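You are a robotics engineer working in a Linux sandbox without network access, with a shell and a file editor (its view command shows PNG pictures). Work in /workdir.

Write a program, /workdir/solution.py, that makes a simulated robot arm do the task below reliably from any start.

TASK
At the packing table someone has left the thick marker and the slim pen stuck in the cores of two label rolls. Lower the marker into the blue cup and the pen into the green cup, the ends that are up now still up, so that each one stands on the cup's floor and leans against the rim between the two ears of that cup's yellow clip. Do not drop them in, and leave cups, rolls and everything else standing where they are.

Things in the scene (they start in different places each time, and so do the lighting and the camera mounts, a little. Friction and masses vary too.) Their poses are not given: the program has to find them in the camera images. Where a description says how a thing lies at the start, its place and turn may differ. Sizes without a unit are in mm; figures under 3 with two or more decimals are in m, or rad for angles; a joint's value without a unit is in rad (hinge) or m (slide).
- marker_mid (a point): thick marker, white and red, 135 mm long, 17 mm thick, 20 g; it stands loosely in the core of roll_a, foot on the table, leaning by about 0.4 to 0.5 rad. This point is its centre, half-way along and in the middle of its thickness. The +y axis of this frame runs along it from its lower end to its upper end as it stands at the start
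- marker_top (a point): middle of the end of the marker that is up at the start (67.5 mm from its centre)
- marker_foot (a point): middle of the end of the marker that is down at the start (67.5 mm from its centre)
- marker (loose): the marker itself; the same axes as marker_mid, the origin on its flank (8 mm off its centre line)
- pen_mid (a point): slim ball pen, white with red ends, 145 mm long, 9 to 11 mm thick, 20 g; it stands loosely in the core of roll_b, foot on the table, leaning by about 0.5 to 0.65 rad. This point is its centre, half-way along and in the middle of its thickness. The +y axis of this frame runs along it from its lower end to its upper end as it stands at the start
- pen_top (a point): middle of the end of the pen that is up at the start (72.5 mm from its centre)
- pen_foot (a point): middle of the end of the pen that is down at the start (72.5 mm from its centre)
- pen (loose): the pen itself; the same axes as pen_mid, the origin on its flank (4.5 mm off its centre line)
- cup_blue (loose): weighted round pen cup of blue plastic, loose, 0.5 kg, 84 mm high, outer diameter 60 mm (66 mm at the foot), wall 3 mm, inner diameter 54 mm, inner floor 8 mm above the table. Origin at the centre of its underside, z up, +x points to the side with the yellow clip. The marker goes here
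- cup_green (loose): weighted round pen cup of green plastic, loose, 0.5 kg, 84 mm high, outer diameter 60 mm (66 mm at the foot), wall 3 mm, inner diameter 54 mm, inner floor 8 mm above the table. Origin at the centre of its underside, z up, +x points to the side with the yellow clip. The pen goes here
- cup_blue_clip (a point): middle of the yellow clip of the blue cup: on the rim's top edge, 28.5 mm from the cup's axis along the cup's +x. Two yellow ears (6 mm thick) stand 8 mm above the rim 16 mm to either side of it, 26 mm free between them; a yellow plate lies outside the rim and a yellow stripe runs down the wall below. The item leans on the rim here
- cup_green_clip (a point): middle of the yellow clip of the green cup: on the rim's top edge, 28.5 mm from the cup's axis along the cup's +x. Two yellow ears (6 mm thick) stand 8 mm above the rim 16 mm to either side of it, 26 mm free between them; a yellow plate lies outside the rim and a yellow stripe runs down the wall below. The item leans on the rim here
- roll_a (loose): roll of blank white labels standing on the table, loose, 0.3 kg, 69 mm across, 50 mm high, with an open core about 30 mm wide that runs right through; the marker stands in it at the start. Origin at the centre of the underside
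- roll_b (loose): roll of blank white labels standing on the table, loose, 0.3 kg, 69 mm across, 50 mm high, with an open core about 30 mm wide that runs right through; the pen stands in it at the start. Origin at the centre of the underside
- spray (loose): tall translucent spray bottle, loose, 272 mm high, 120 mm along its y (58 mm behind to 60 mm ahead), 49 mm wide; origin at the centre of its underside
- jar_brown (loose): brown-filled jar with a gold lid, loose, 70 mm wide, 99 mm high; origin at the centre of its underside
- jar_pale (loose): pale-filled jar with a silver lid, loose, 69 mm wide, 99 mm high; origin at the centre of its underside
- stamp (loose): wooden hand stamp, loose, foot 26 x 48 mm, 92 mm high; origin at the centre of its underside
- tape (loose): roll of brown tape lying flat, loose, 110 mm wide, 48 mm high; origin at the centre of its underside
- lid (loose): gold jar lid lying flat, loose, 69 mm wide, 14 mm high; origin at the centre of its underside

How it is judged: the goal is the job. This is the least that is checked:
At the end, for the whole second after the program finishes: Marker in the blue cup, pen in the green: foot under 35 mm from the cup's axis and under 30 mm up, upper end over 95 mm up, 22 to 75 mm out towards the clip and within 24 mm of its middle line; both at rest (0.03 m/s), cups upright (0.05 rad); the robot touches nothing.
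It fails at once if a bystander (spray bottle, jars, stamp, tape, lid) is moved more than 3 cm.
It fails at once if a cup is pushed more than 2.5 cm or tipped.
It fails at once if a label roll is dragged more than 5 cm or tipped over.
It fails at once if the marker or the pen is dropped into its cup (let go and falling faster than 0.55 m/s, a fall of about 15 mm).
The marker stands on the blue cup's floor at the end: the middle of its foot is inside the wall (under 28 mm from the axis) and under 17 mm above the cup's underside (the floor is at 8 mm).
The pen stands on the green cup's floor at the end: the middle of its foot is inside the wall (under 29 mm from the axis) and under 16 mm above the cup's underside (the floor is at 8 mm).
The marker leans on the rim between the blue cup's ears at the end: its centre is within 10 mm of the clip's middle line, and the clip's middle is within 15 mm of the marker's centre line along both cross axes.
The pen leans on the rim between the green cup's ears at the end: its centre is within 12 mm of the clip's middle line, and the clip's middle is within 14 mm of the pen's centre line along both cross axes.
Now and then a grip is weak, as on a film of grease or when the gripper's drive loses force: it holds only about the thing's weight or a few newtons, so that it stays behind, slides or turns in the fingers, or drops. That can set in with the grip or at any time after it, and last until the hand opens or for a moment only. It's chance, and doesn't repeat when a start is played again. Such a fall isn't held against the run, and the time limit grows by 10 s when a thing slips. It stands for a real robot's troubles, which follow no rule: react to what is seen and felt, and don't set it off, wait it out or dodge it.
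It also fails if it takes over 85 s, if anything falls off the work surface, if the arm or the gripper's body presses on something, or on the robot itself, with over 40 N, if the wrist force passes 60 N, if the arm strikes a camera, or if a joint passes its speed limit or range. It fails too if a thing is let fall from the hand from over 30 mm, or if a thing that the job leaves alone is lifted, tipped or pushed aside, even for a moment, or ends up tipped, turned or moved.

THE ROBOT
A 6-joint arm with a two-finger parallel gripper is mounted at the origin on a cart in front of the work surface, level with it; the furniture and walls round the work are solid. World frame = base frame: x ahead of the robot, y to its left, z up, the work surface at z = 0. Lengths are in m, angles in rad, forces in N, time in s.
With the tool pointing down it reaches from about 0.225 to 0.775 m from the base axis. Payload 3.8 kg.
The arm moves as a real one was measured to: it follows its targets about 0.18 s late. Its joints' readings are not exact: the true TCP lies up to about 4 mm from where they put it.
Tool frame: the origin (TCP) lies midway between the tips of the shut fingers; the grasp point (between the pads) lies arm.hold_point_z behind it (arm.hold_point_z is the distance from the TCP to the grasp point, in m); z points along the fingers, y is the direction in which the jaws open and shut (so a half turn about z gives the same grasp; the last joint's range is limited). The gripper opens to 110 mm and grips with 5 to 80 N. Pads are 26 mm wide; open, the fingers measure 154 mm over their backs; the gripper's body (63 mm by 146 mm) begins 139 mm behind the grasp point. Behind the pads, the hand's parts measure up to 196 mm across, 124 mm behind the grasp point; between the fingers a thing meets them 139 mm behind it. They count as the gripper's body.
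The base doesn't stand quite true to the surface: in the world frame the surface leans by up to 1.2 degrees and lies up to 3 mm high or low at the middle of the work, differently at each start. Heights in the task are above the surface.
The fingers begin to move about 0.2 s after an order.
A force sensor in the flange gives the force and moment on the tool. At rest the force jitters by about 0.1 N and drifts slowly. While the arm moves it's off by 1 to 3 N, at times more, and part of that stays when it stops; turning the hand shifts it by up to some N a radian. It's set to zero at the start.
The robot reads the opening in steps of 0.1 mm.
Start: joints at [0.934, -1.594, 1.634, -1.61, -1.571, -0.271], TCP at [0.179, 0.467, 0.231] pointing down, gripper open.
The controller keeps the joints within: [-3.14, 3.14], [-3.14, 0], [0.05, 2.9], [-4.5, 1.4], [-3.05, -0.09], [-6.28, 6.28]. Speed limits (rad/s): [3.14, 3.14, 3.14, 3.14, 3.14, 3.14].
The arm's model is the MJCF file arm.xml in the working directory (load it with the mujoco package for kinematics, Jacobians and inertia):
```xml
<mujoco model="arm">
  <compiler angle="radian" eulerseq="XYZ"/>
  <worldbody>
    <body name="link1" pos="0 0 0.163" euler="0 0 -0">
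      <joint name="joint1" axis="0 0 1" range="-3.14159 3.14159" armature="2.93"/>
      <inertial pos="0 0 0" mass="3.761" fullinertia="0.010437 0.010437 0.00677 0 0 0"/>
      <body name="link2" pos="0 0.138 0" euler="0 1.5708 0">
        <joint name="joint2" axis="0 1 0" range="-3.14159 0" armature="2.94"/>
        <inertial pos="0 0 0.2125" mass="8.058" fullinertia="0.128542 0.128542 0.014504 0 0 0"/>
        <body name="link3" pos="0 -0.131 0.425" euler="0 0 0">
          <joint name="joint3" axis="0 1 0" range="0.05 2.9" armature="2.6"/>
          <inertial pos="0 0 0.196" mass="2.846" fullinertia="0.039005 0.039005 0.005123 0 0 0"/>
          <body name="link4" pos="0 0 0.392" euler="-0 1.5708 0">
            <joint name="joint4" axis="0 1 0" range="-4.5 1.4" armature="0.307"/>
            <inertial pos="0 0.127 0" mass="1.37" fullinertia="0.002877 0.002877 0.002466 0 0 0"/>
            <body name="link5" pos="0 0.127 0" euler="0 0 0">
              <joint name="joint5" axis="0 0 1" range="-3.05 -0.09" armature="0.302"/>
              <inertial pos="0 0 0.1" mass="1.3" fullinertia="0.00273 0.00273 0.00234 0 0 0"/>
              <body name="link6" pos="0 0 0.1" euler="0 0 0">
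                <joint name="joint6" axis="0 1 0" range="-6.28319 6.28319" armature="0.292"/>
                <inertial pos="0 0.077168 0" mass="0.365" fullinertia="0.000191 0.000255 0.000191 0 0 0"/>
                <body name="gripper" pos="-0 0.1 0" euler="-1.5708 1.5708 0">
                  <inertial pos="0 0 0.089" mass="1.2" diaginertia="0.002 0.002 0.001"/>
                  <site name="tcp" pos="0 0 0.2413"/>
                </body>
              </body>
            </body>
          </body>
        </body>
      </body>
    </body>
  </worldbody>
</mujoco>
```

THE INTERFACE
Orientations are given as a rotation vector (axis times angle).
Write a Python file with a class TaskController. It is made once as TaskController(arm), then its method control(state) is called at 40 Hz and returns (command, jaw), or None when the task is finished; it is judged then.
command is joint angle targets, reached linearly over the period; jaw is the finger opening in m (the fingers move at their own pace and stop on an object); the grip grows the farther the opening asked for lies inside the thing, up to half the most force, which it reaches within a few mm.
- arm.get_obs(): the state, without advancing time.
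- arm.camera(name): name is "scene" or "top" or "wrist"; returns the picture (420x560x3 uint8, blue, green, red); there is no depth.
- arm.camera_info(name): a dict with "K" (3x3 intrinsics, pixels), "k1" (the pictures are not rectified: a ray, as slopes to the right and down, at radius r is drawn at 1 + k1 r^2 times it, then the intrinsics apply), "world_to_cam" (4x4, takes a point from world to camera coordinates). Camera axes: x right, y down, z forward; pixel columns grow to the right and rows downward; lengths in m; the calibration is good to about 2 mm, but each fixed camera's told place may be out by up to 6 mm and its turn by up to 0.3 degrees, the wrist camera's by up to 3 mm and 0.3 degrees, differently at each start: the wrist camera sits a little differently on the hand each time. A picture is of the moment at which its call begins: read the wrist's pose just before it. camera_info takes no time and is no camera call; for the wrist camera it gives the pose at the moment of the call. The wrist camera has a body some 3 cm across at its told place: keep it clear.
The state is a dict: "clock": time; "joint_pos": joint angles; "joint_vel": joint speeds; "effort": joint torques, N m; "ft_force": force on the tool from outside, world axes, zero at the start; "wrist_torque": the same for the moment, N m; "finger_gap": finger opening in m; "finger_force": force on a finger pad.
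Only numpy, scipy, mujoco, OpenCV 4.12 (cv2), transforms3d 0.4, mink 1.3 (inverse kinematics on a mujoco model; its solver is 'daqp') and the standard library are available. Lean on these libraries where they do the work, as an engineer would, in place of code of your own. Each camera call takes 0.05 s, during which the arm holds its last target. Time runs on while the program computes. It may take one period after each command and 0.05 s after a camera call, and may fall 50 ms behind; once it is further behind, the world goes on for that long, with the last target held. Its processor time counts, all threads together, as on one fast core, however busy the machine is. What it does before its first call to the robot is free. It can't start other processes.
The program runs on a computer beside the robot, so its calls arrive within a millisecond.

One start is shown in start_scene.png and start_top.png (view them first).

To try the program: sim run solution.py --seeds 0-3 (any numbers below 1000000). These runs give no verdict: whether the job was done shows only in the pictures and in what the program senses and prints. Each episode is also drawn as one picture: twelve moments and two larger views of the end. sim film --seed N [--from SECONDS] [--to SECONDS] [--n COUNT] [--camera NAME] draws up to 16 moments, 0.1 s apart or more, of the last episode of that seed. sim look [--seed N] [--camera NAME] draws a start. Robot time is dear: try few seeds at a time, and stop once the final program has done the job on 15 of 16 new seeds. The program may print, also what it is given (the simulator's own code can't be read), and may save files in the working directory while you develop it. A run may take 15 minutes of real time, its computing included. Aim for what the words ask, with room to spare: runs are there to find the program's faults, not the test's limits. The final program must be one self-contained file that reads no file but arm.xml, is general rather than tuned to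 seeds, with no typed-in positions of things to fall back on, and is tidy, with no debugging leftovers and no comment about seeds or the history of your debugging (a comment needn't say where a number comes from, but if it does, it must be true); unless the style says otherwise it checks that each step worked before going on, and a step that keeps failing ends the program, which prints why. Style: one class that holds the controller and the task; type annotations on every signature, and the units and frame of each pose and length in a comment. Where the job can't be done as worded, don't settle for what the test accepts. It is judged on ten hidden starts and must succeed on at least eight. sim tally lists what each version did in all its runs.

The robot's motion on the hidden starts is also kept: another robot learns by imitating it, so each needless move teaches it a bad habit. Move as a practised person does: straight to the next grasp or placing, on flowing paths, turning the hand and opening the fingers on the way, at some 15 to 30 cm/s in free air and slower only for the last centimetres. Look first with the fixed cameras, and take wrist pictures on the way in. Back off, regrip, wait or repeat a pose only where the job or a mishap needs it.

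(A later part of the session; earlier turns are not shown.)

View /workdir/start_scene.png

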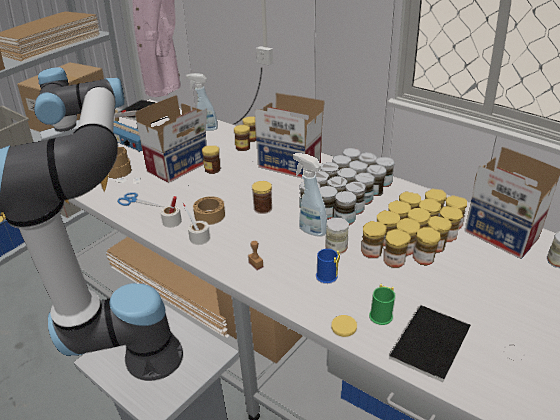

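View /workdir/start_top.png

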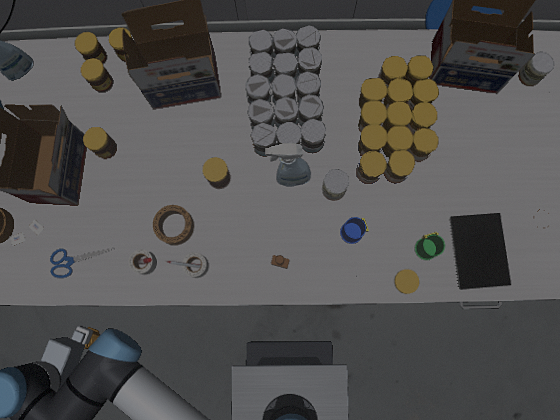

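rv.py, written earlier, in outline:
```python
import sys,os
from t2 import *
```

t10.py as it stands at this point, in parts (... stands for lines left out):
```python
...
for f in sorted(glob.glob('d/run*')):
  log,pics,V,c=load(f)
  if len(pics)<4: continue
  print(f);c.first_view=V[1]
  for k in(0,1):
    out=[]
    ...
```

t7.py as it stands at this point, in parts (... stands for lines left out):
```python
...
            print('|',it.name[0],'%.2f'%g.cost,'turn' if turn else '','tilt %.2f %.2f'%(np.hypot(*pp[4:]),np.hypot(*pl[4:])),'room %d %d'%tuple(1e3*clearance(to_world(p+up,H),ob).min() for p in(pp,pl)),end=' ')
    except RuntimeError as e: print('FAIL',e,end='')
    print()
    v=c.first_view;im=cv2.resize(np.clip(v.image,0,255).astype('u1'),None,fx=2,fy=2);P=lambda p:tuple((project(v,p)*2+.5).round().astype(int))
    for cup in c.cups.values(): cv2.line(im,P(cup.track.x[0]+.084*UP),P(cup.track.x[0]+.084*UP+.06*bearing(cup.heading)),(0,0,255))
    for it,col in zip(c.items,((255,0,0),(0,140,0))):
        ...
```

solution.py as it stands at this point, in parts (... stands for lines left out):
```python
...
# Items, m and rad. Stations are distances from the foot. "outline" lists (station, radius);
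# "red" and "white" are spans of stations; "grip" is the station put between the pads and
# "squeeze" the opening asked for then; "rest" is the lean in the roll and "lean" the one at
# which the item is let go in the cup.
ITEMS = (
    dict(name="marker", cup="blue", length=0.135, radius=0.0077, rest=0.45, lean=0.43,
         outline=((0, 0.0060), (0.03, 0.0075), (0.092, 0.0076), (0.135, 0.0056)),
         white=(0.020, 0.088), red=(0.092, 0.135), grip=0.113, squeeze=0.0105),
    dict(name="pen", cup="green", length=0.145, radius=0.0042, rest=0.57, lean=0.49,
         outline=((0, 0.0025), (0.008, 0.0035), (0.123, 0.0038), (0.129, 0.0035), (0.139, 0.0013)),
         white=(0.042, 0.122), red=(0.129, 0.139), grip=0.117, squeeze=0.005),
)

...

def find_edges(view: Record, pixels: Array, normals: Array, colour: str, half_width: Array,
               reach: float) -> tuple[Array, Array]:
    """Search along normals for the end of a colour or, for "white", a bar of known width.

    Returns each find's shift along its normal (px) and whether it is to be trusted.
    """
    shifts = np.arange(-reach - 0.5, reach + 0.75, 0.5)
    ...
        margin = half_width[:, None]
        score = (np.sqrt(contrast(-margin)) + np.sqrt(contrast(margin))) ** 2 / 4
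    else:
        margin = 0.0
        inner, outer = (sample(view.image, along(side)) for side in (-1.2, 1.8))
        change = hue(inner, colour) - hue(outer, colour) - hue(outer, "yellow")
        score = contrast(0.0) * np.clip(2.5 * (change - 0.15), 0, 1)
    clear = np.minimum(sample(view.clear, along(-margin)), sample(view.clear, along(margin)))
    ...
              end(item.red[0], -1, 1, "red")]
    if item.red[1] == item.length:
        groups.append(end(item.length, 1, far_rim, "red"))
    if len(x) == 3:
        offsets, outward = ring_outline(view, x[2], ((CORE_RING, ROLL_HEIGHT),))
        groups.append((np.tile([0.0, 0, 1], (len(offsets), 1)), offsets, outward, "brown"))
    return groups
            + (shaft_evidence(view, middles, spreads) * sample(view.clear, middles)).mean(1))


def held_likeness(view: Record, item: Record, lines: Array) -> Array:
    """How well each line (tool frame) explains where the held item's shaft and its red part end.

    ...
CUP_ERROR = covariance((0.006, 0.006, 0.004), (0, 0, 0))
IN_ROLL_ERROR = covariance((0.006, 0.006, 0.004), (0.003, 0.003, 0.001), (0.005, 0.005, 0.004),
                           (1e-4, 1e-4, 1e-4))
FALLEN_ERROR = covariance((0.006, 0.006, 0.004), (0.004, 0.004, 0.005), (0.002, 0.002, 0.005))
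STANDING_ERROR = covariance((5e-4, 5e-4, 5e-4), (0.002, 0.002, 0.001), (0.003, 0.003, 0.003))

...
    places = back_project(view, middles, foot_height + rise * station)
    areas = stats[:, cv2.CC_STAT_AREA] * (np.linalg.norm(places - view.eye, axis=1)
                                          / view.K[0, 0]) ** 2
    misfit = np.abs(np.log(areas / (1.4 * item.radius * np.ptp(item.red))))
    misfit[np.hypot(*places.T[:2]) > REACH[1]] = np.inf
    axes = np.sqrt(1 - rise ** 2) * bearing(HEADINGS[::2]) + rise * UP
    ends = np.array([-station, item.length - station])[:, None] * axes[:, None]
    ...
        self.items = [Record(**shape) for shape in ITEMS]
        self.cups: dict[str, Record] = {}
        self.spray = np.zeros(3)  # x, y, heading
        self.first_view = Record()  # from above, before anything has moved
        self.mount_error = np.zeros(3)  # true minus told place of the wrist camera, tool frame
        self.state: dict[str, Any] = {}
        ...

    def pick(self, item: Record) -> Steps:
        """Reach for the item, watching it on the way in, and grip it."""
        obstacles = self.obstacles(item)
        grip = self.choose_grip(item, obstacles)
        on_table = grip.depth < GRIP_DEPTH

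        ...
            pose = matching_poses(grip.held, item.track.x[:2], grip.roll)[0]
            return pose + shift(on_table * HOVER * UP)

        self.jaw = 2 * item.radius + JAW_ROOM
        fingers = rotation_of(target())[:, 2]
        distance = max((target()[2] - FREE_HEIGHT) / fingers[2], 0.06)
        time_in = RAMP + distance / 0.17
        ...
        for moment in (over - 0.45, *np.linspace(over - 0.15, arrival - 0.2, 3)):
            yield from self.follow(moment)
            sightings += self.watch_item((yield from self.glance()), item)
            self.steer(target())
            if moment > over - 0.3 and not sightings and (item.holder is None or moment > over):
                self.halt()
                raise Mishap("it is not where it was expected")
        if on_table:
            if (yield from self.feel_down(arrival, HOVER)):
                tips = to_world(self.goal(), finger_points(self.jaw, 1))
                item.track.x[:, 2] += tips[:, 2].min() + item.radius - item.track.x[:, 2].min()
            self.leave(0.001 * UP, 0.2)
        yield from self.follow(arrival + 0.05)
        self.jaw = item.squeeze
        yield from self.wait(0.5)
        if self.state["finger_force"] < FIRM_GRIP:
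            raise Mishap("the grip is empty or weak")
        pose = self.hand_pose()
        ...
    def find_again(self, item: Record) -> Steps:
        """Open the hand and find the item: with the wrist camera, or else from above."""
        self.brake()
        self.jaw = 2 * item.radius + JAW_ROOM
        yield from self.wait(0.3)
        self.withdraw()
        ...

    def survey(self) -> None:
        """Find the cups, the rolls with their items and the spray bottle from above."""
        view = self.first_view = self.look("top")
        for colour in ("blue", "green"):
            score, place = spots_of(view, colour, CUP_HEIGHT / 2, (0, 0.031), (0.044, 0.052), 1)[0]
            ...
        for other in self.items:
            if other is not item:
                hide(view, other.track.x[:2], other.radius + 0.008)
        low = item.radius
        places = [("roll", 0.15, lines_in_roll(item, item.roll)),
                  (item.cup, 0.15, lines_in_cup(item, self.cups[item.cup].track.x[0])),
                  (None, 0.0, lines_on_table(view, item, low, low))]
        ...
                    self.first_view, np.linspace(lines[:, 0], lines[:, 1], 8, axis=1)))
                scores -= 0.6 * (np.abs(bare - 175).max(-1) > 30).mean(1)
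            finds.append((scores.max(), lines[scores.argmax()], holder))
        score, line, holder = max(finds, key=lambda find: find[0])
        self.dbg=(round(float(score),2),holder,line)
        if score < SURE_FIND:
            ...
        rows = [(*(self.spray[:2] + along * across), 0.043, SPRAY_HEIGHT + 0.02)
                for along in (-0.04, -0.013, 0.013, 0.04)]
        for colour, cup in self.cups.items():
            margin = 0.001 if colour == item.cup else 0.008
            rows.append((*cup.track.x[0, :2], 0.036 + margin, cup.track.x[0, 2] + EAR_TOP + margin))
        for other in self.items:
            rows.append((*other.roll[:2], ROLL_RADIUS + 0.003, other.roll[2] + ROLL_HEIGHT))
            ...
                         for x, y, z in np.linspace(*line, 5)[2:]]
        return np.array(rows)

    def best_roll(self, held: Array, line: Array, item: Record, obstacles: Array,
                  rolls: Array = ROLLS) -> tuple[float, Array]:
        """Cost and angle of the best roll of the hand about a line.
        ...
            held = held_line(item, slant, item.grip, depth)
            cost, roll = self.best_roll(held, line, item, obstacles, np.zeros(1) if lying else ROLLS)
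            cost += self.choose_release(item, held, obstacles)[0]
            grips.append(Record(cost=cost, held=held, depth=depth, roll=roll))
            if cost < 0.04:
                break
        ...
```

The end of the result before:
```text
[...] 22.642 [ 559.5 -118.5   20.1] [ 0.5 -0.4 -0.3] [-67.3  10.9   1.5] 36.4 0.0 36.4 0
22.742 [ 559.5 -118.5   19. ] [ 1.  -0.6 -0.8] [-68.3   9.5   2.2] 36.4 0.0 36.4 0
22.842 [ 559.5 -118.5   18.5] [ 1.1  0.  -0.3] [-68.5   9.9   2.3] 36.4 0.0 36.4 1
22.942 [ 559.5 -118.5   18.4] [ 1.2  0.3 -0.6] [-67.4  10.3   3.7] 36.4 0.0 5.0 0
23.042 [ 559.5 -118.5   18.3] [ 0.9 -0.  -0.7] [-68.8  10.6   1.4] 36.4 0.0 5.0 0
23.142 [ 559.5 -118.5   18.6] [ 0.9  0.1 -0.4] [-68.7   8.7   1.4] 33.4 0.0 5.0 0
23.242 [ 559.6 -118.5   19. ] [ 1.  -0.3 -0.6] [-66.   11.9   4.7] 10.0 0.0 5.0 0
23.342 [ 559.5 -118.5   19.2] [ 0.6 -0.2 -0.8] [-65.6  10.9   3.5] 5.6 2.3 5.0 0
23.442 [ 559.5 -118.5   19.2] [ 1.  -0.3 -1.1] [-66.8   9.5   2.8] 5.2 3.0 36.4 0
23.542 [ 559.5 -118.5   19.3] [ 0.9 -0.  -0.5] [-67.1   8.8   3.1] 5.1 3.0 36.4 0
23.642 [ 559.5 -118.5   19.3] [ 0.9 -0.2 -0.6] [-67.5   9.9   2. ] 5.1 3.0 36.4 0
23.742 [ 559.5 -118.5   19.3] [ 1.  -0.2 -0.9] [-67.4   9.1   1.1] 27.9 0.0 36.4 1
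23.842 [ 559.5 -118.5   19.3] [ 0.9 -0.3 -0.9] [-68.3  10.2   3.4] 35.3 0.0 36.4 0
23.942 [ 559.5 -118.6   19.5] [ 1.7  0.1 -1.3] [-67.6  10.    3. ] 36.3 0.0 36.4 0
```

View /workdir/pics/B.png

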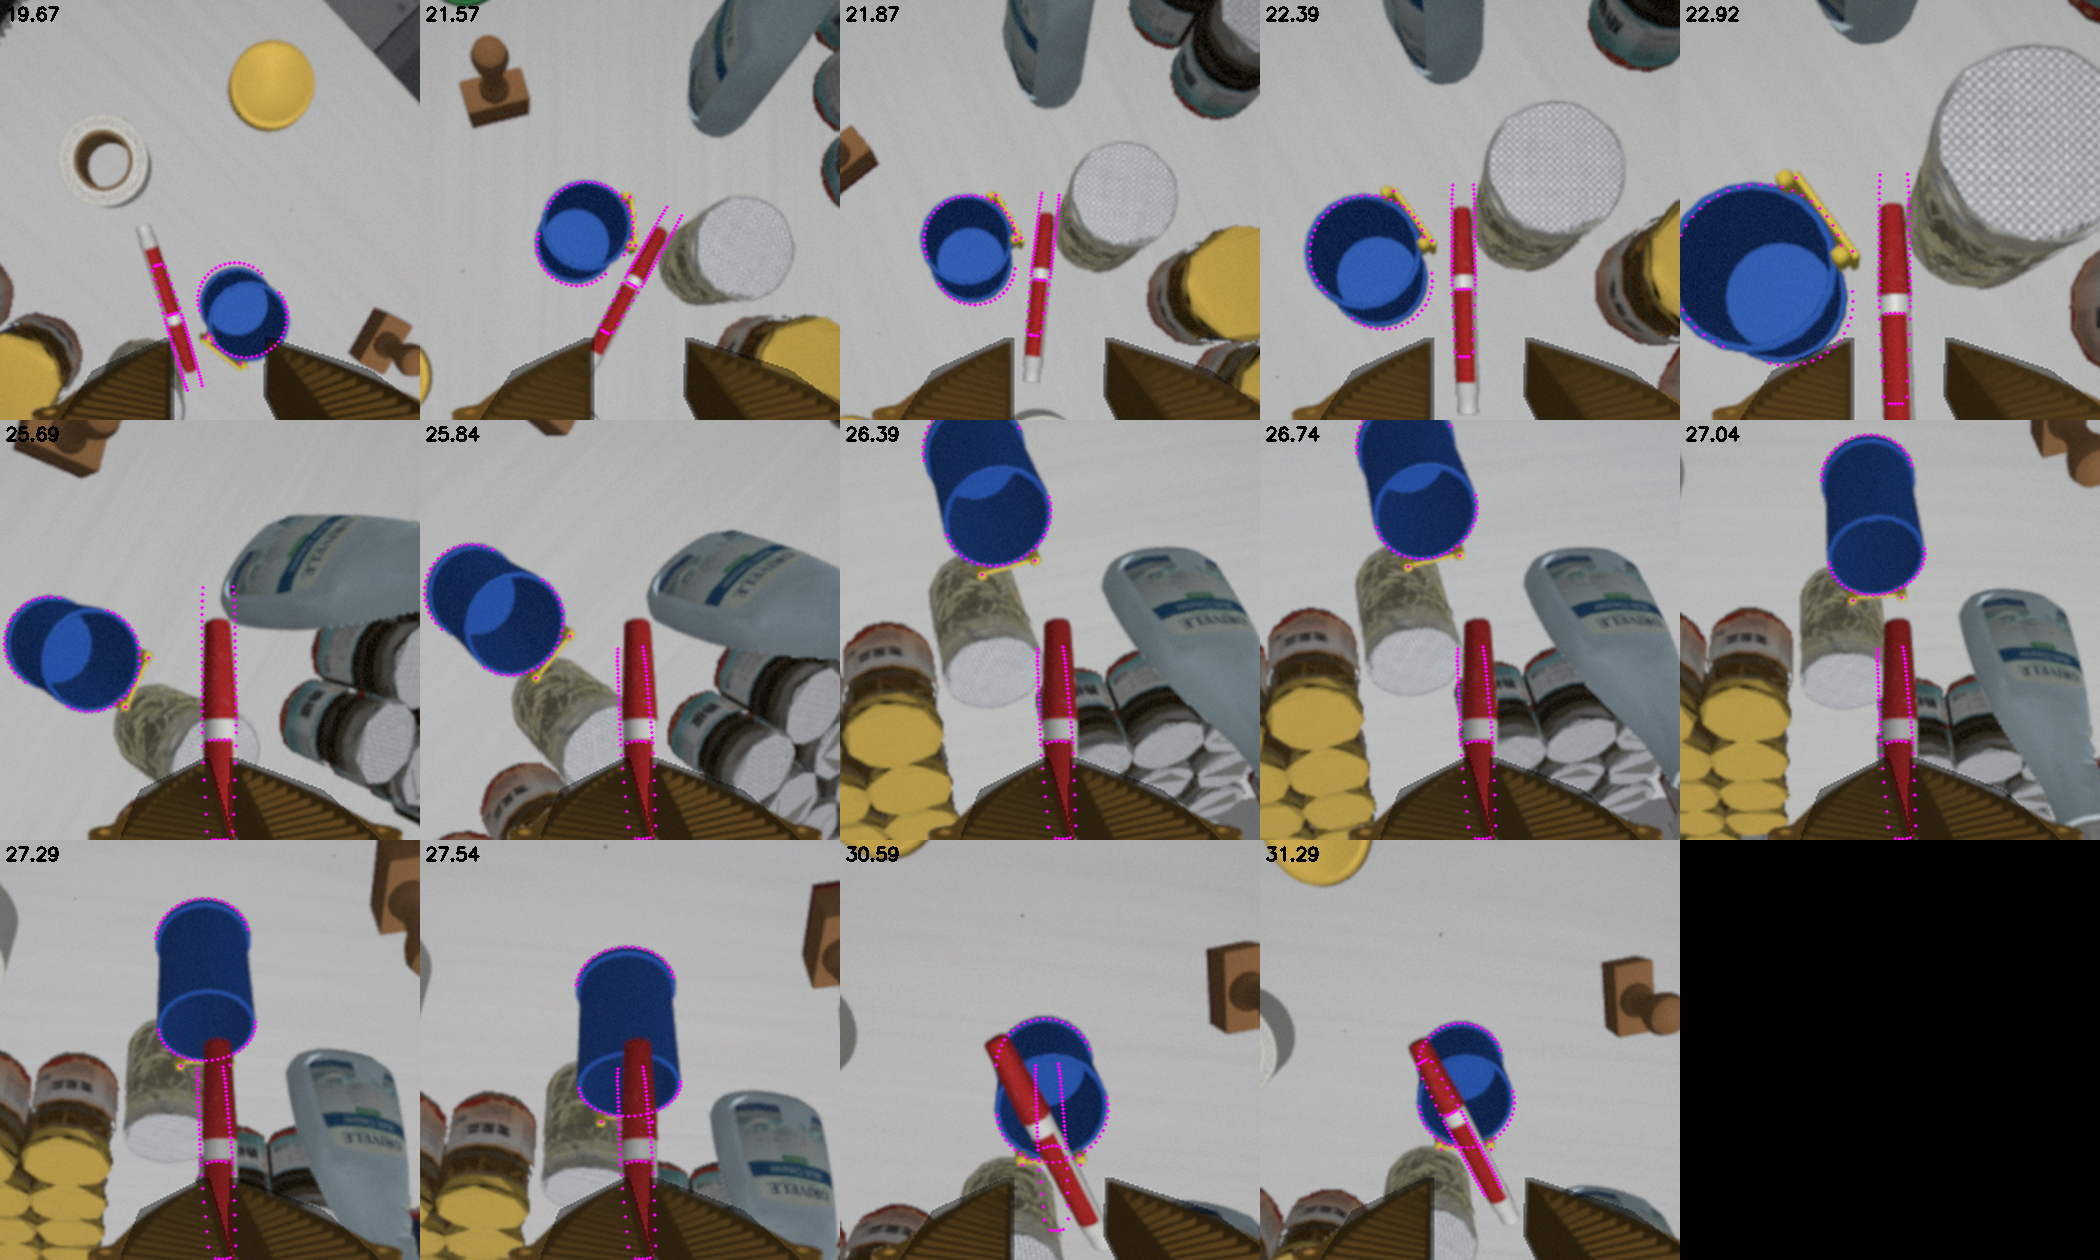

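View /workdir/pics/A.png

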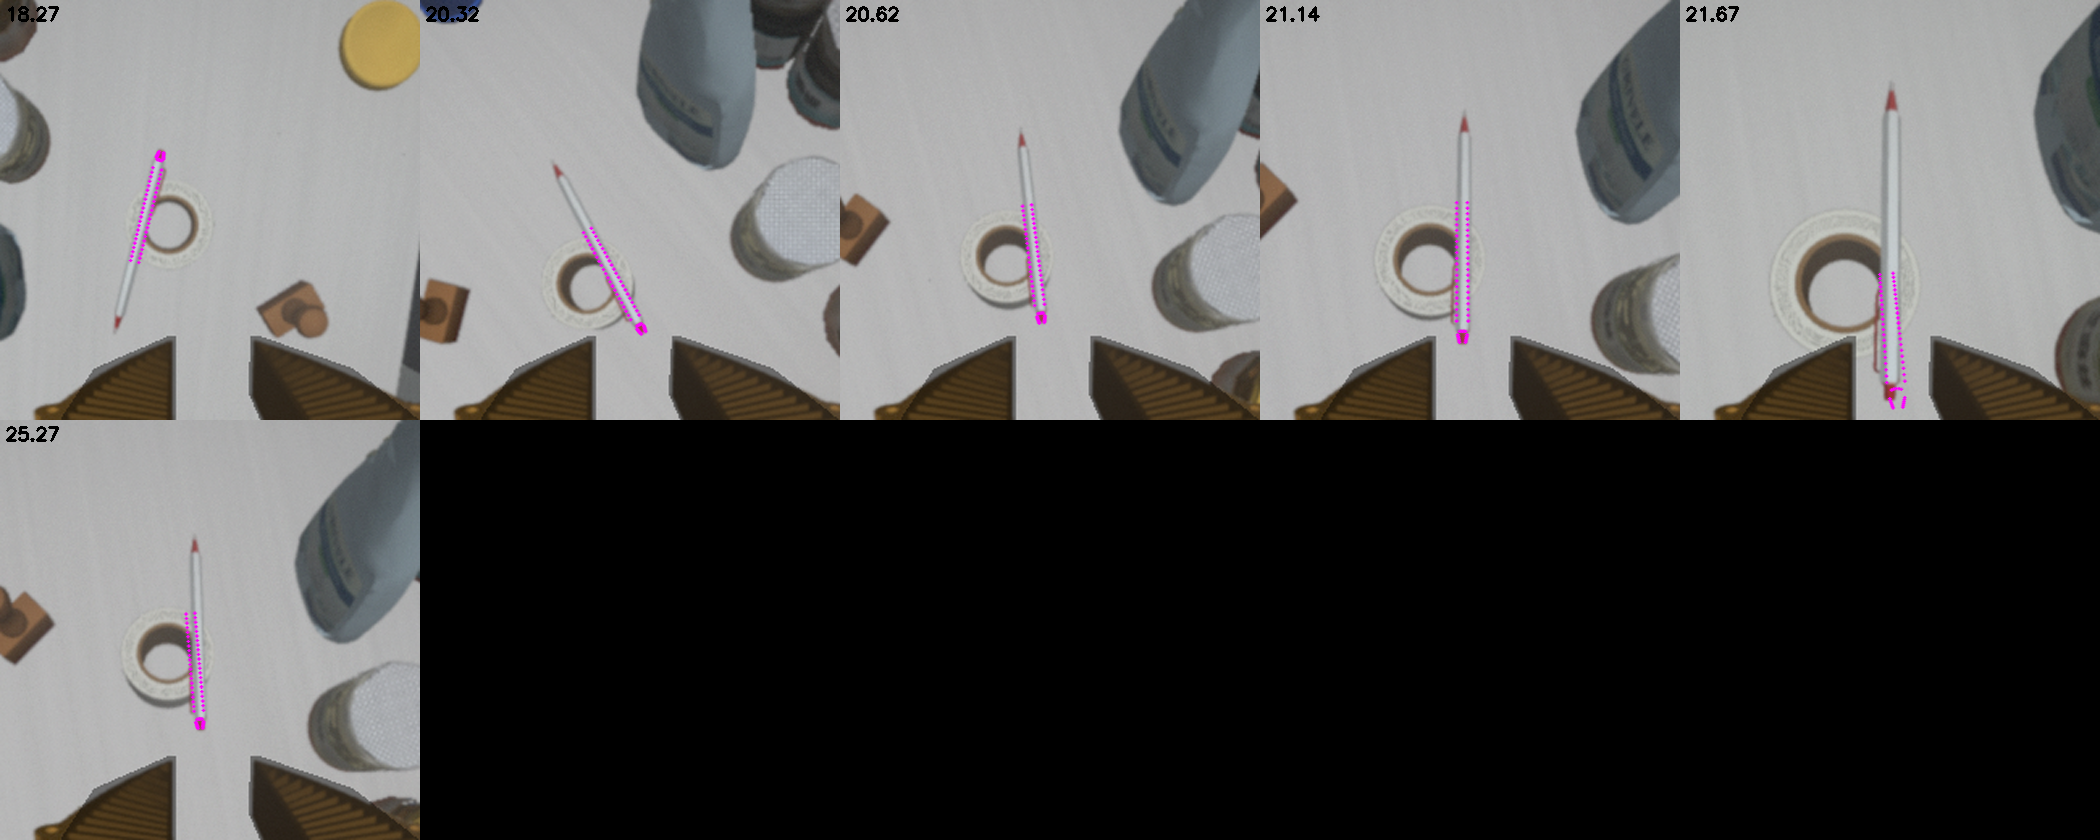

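```bash
cd /workdir; python - <<'E'
exec(open('ed.py').read())
rep('''# which the item is let go in the cup.
''','''# which the item is let go in the cup. "pattern" tells the ends apart: (from, to, width, weight)
# of patches where red speaks for (the pen's button and pocket clip) or against a line.
''')
rep("grip=0.113, squeeze=0.0105),","grip=0.113, squeeze=0.0105,\n         pattern=((0.003, 0.016, 0, -0.6), (0.084, 0.088, 0, -0.4))),")
rep("grip=0.117, squeeze=0.005),","grip=0.117, squeeze=0.005,\n         pattern=((0.002, 0.006, 0, 0.2), (0.016, 0.038, 0.006, 0.2), (0.102, 0.122, 0.006, -0.8))),")
rep("def held_likeness(",'''def fallen_likeness(view: Record, item: Record, lines: Array) -> Array:
    """Likeness of an item that lies in the open, where its full length and pattern show."""
    score = likeness(view, item, lines)
    for low, high, width, weight in item.pattern:
        middles, spreads = cross_sections(view, item, lines, np.linspace(low, high, 4))
        asides = np.unique(np.linspace(-1, 1, 9) * width / item.radius)
        patch = middles[:, :, None] + asides[:, None] * spreads[:, :, None]
        score += weight * np.minimum(1.5 * hue(sample(view.image, patch), "red"), 1).max(2).mean(1)
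    ends = np.array([0.010, 0.020, -0.006, -0.012, item.length + 0.006, item.length + 0.012])
    shaft = shaft_evidence(view, *cross_sections(view, item, lines, ends))
    return score + shaft @ [0.1, 0.1, -0.2, -0.2, -0.2, -0.2] - 0.2


def is_bare(view: Record, points: Array) -> Array:
    """Whether the picture shows plain table where the points are drawn."""
    pixels = sample(view.image, project(view, points))
    return (pixels.min(-1) > 150) & (np.ptp(pixels, axis=-1) < 20)


def held_likeness(''')
between("        low = item.radius\n","        score, line, holder = max(finds",'''        finds = [(*best_line(view, item, lines), holder) for holder, lines in (
            ("roll", lines_in_roll(item, item.roll)),
            (item.cup, lines_in_cup(item, self.cups[item.cup].track.x[0])))]
        for heights in FALLEN_HEIGHTS:
            lines = lines_on_table(view, item, *(item.radius + np.array(heights)))
            lines = lines[likeness(view, item, lines).argsort()[-40:]]
            # What covered the table from the start is not the item.
            bare = is_bare(self.first_views[0], np.linspace(lines[:, 0], lines[:, 1], 8, axis=1))
            scores = (fallen_likeness(view, item, lines) - 0.5 * (1 - bare.mean(1))
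                      - 0.15 * any(heights))
            finds.append((scores.max(), lines[scores.argmax()], None))
''')
rep("BLOCKED = ","FALLEN_HEIGHTS = ((0, 0), (0.03, 0), (0, 0.03), (0.06, 0), (0, 0.06), (0.05, 0.05),\n                  (0.09, 0.09))  # at which a fallen item's top and foot may have come to rest\nBLOCKED = ")
rep('''    misfit = np.abs(np.log(areas / (1.4 * item.radius * np.ptp(item.red))))
''','''    misfit = np.abs(np.log(areas / (1.4 * item.radius * np.ptp(item.red))))
''')
rep('''view = self.first_view = self.look("top")''','''self.first_views = [self.look("top"), self.look("scene")]
        view = self.first_views[0]''')
rep("self.first_view = Record()  # from above, before anything has moved","self.first_views: list[Record] = []  # top and scene, before anything has moved")
rep("(0.004, 0.004, 0.005), (0.002, 0.002, 0.005))","(0.005, 0.005, 0.012), (0.004, 0.004, 0.012))")
rep('''    def best_roll(''','''    def clutter(self, centre: Array) -> Array:
        """Obstacles round a point where both fixed cameras saw something other than a known thing."""
        span = np.arange(-0.09, 0.091, 0.012)
        cells = np.dstack([*np.meshgrid(centre[0] + span, centre[1] + span),
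                           np.zeros((len(span),) * 2)]).reshape(-1, 3)
        for known in [cup.track.x[0] for cup in self.cups.values()] + [i.roll for i in self.items]:
            cells = cells[np.hypot(*(cells - known).T[:2]) > 0.06]
        taken = np.logical_and.accumulate([
            ~np.any([is_bare(view, cells + height * UP) for view in self.first_views], 0)
            for height in (0.025, 0.045, 0.08)])
        heights = np.array([0, 0, 0.055, 0.105])[taken.sum(0)]
        return np.c_[cells[:, :2], np.full(len(cells), 0.008), heights][heights > 0]

    def best_roll(''')
between("        obstacles = self.obstacles(item)\n        grip =","        self.jaw = 2 * item.radius + JAW_ROOM\n        fingers",'''        obstacles, fallen = self.obstacles(item), item.holder is None
        if fallen:
            obstacles = np.vstack([obstacles, self.clutter(item.track.x[1])])
        grip = self.choose_grip(item, obstacles)

        def target() -> Array:
            pose = matching_poses(grip.held, item.track.x[:2], grip.roll)[0]
            return pose + shift(grip.on_table * HOVER * UP)

''')
between("            self.steer(target())\n            if moment > over - 0.3","            if (yield from self.feel_down(arrival, HOVER))",'''            if not sightings and moment > over - 0.3 * fallen:
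                self.halt()
                raise Mishap("it is not where it was expected")
            if fallen and moment < over:  # it takes several pictures to tell how high it lies
                grip = self.choose_grip(item, obstacles)
            self.steer(target())
        if grip.on_table:
''')
rep("held=held, depth=depth, roll=roll","held=held, roll=roll, on_table=depth < GRIP_DEPTH")
rep("        self.jaw = 2 * item.radius + JAW_ROOM\n        fingers","        self.jaw = 2 * item.radius + JAW_ROOM\n        fingers")
rep('''        if self.state["finger_force"] < FIRM_GRIP:''','''        if self.state["finger_force"] < FIRM_GRIP:''')
rep('''        yield from self.follow(arrival + 0.05)
        self.jaw = item.squeeze
''','''        yield from self.follow(arrival + 0.05)
        self.jaw = item.squeeze - 0.003 * fallen  # the fingertips, which grip it then, give way
''')
rep('''    if len(x) == 3:
''','''    if item.holder is None:
        groups.append(end(0.0, -1, -far_rim, "any"))
    if len(x) == 3:
''')
rep('''    else:
        margin = 0.0
        inner, outer''','''    elif colour == "any":
        margin, score = 0.0, contrast(0.0)
    else:
        margin = 0.0
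        inner, outer''')
rep('''the end of a colour or, for "white", a bar of known width.

''','''the end of a named colour.

    For "any" every edge will do, and for "white" the middle of a bar of known width is sought.
''')
save()
E
sed -i 's/c.first_view=V\[1\]/c.first_views=V[1:3]/' t10.py; sed -i 's/c.first_view;/c.first_views[0];/' t7.py
cat > t11.py <<'E'
from rv import *
import copy
np.set_printoptions(precision=1,suppress=True,linewidth=190)
A=[]
for f,k,lo,hi in(('d/run_0.301_0.002.pk',1,6,10),('d/run_0.301_0.002.pk',0,19,23),('d/run_0.301_0.002.pk',0,31,33),('d/run_0.324_0.009.pk',1,18,21.5),('d/run_0.324_0.009.pk',0,5,7)):
  log,pics,V,c=load(f);c.first_views=[V[1]];first=True;print()
  for p,v in zip(pics,V):
    if not lo<p['obs']['clock']<hi: continue
    if first:
        c.items=copy.deepcopy(p['items']);c.cups=p['cups']
        for it,sh in zip(c.items,ITEMS): vars(it).update(sh)
        it=c.items[k];t=time.process_time();r=c.search(v,it);print(r,c.dbg[:2],time.process_time()-t);first=False
    else: r=c.watch_item(v,it)
    x=it.track.x;print(r,x.ravel()*1e3,np.sqrt(it.track.P.diagonal())[[2,5]]*1e3);A.append(draw(v,item_outline(v,it,x),x,None,100))
sheet(A,5)
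E
python t11.py
```

View /workdir/pics/A.png

```text

True (1.65, None) 0.16929970399999994
True [611.3 179.5  -6.5 466.8 181.8   3.9] [ 4.3 11.2]
True [609.7 178.7  -6.4 465.1 182.    3.5] [2.3 5.3]
True [609.3 178.7  -7.1 464.6 182.5   1.7] [2.1 5. ]
True [609.  178.2  -6.5 464.3 182.3   2.1] [1.7 4.7]
True [608.  177.2  -5.9 463.3 181.7   2.9] [1.6 4.2]

True (1.32, None) 0.24459188199999993
True [ 556.2 -249.5    1.2  619.1 -130.6   12.5] [8.6 5.7]
True [ 554.3 -250.    -3.8  617.  -131.2    9.9] [7.4 4.8]
True [ 553.2 -250.4   -4.9  615.4 -131.8   12. ] [4.4 3.5]
True [ 552.7 -250.6   -3.2  615.1 -132.1   13.6] [2.7 2.8]
True [ 552.8 -250.6   -3.6  614.8 -132.1   14.9] [2.6 2. ]

False (1.08, 'blue') 0.14074907199999975
False [ 656.5  -96.    35.8  546.7 -170.6   11.2] [6.1 5.9]

True (1.6, None) 0.17161719899999994
True [ 553.2 -133.1   54.3  581.8    9.1   53.4] [8.9 8.4]
True [ 552.2 -134.6   54.3  580.9    7.6   49.1] [4.1 2.4]
True [ 552.8 -135.4   54.4  581.5    6.6   48.3] [3.8 1.6]
True [ 553.  -135.4   54.6  581.6    6.6   48.5] [3.8 1.2]

True (1.93, 'roll') 0.16086622100000003
True [553.3 -92.1   1.4 513.7 -44.1 121.3 543.8 -79.7  -1.4] [2.6 3.2]
True [554.2 -92.9   1.5 513.7 -44.  120.7 543.8 -79.8  -1.5] [2.2 2.7]
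True [554.6 -93.5   1.7 513.4 -44.  120.4 543.7 -79.8  -1.4] [1.9 2.4]
True [554.8 -94.    2.3 513.2 -44.  120.6 543.5 -79.9  -1.1] [1.6 2.1]
True [554.8 -94.3   2.9 512.9 -44.  121.  543.2 -79.9  -0.8] [1.4 1.8]
```

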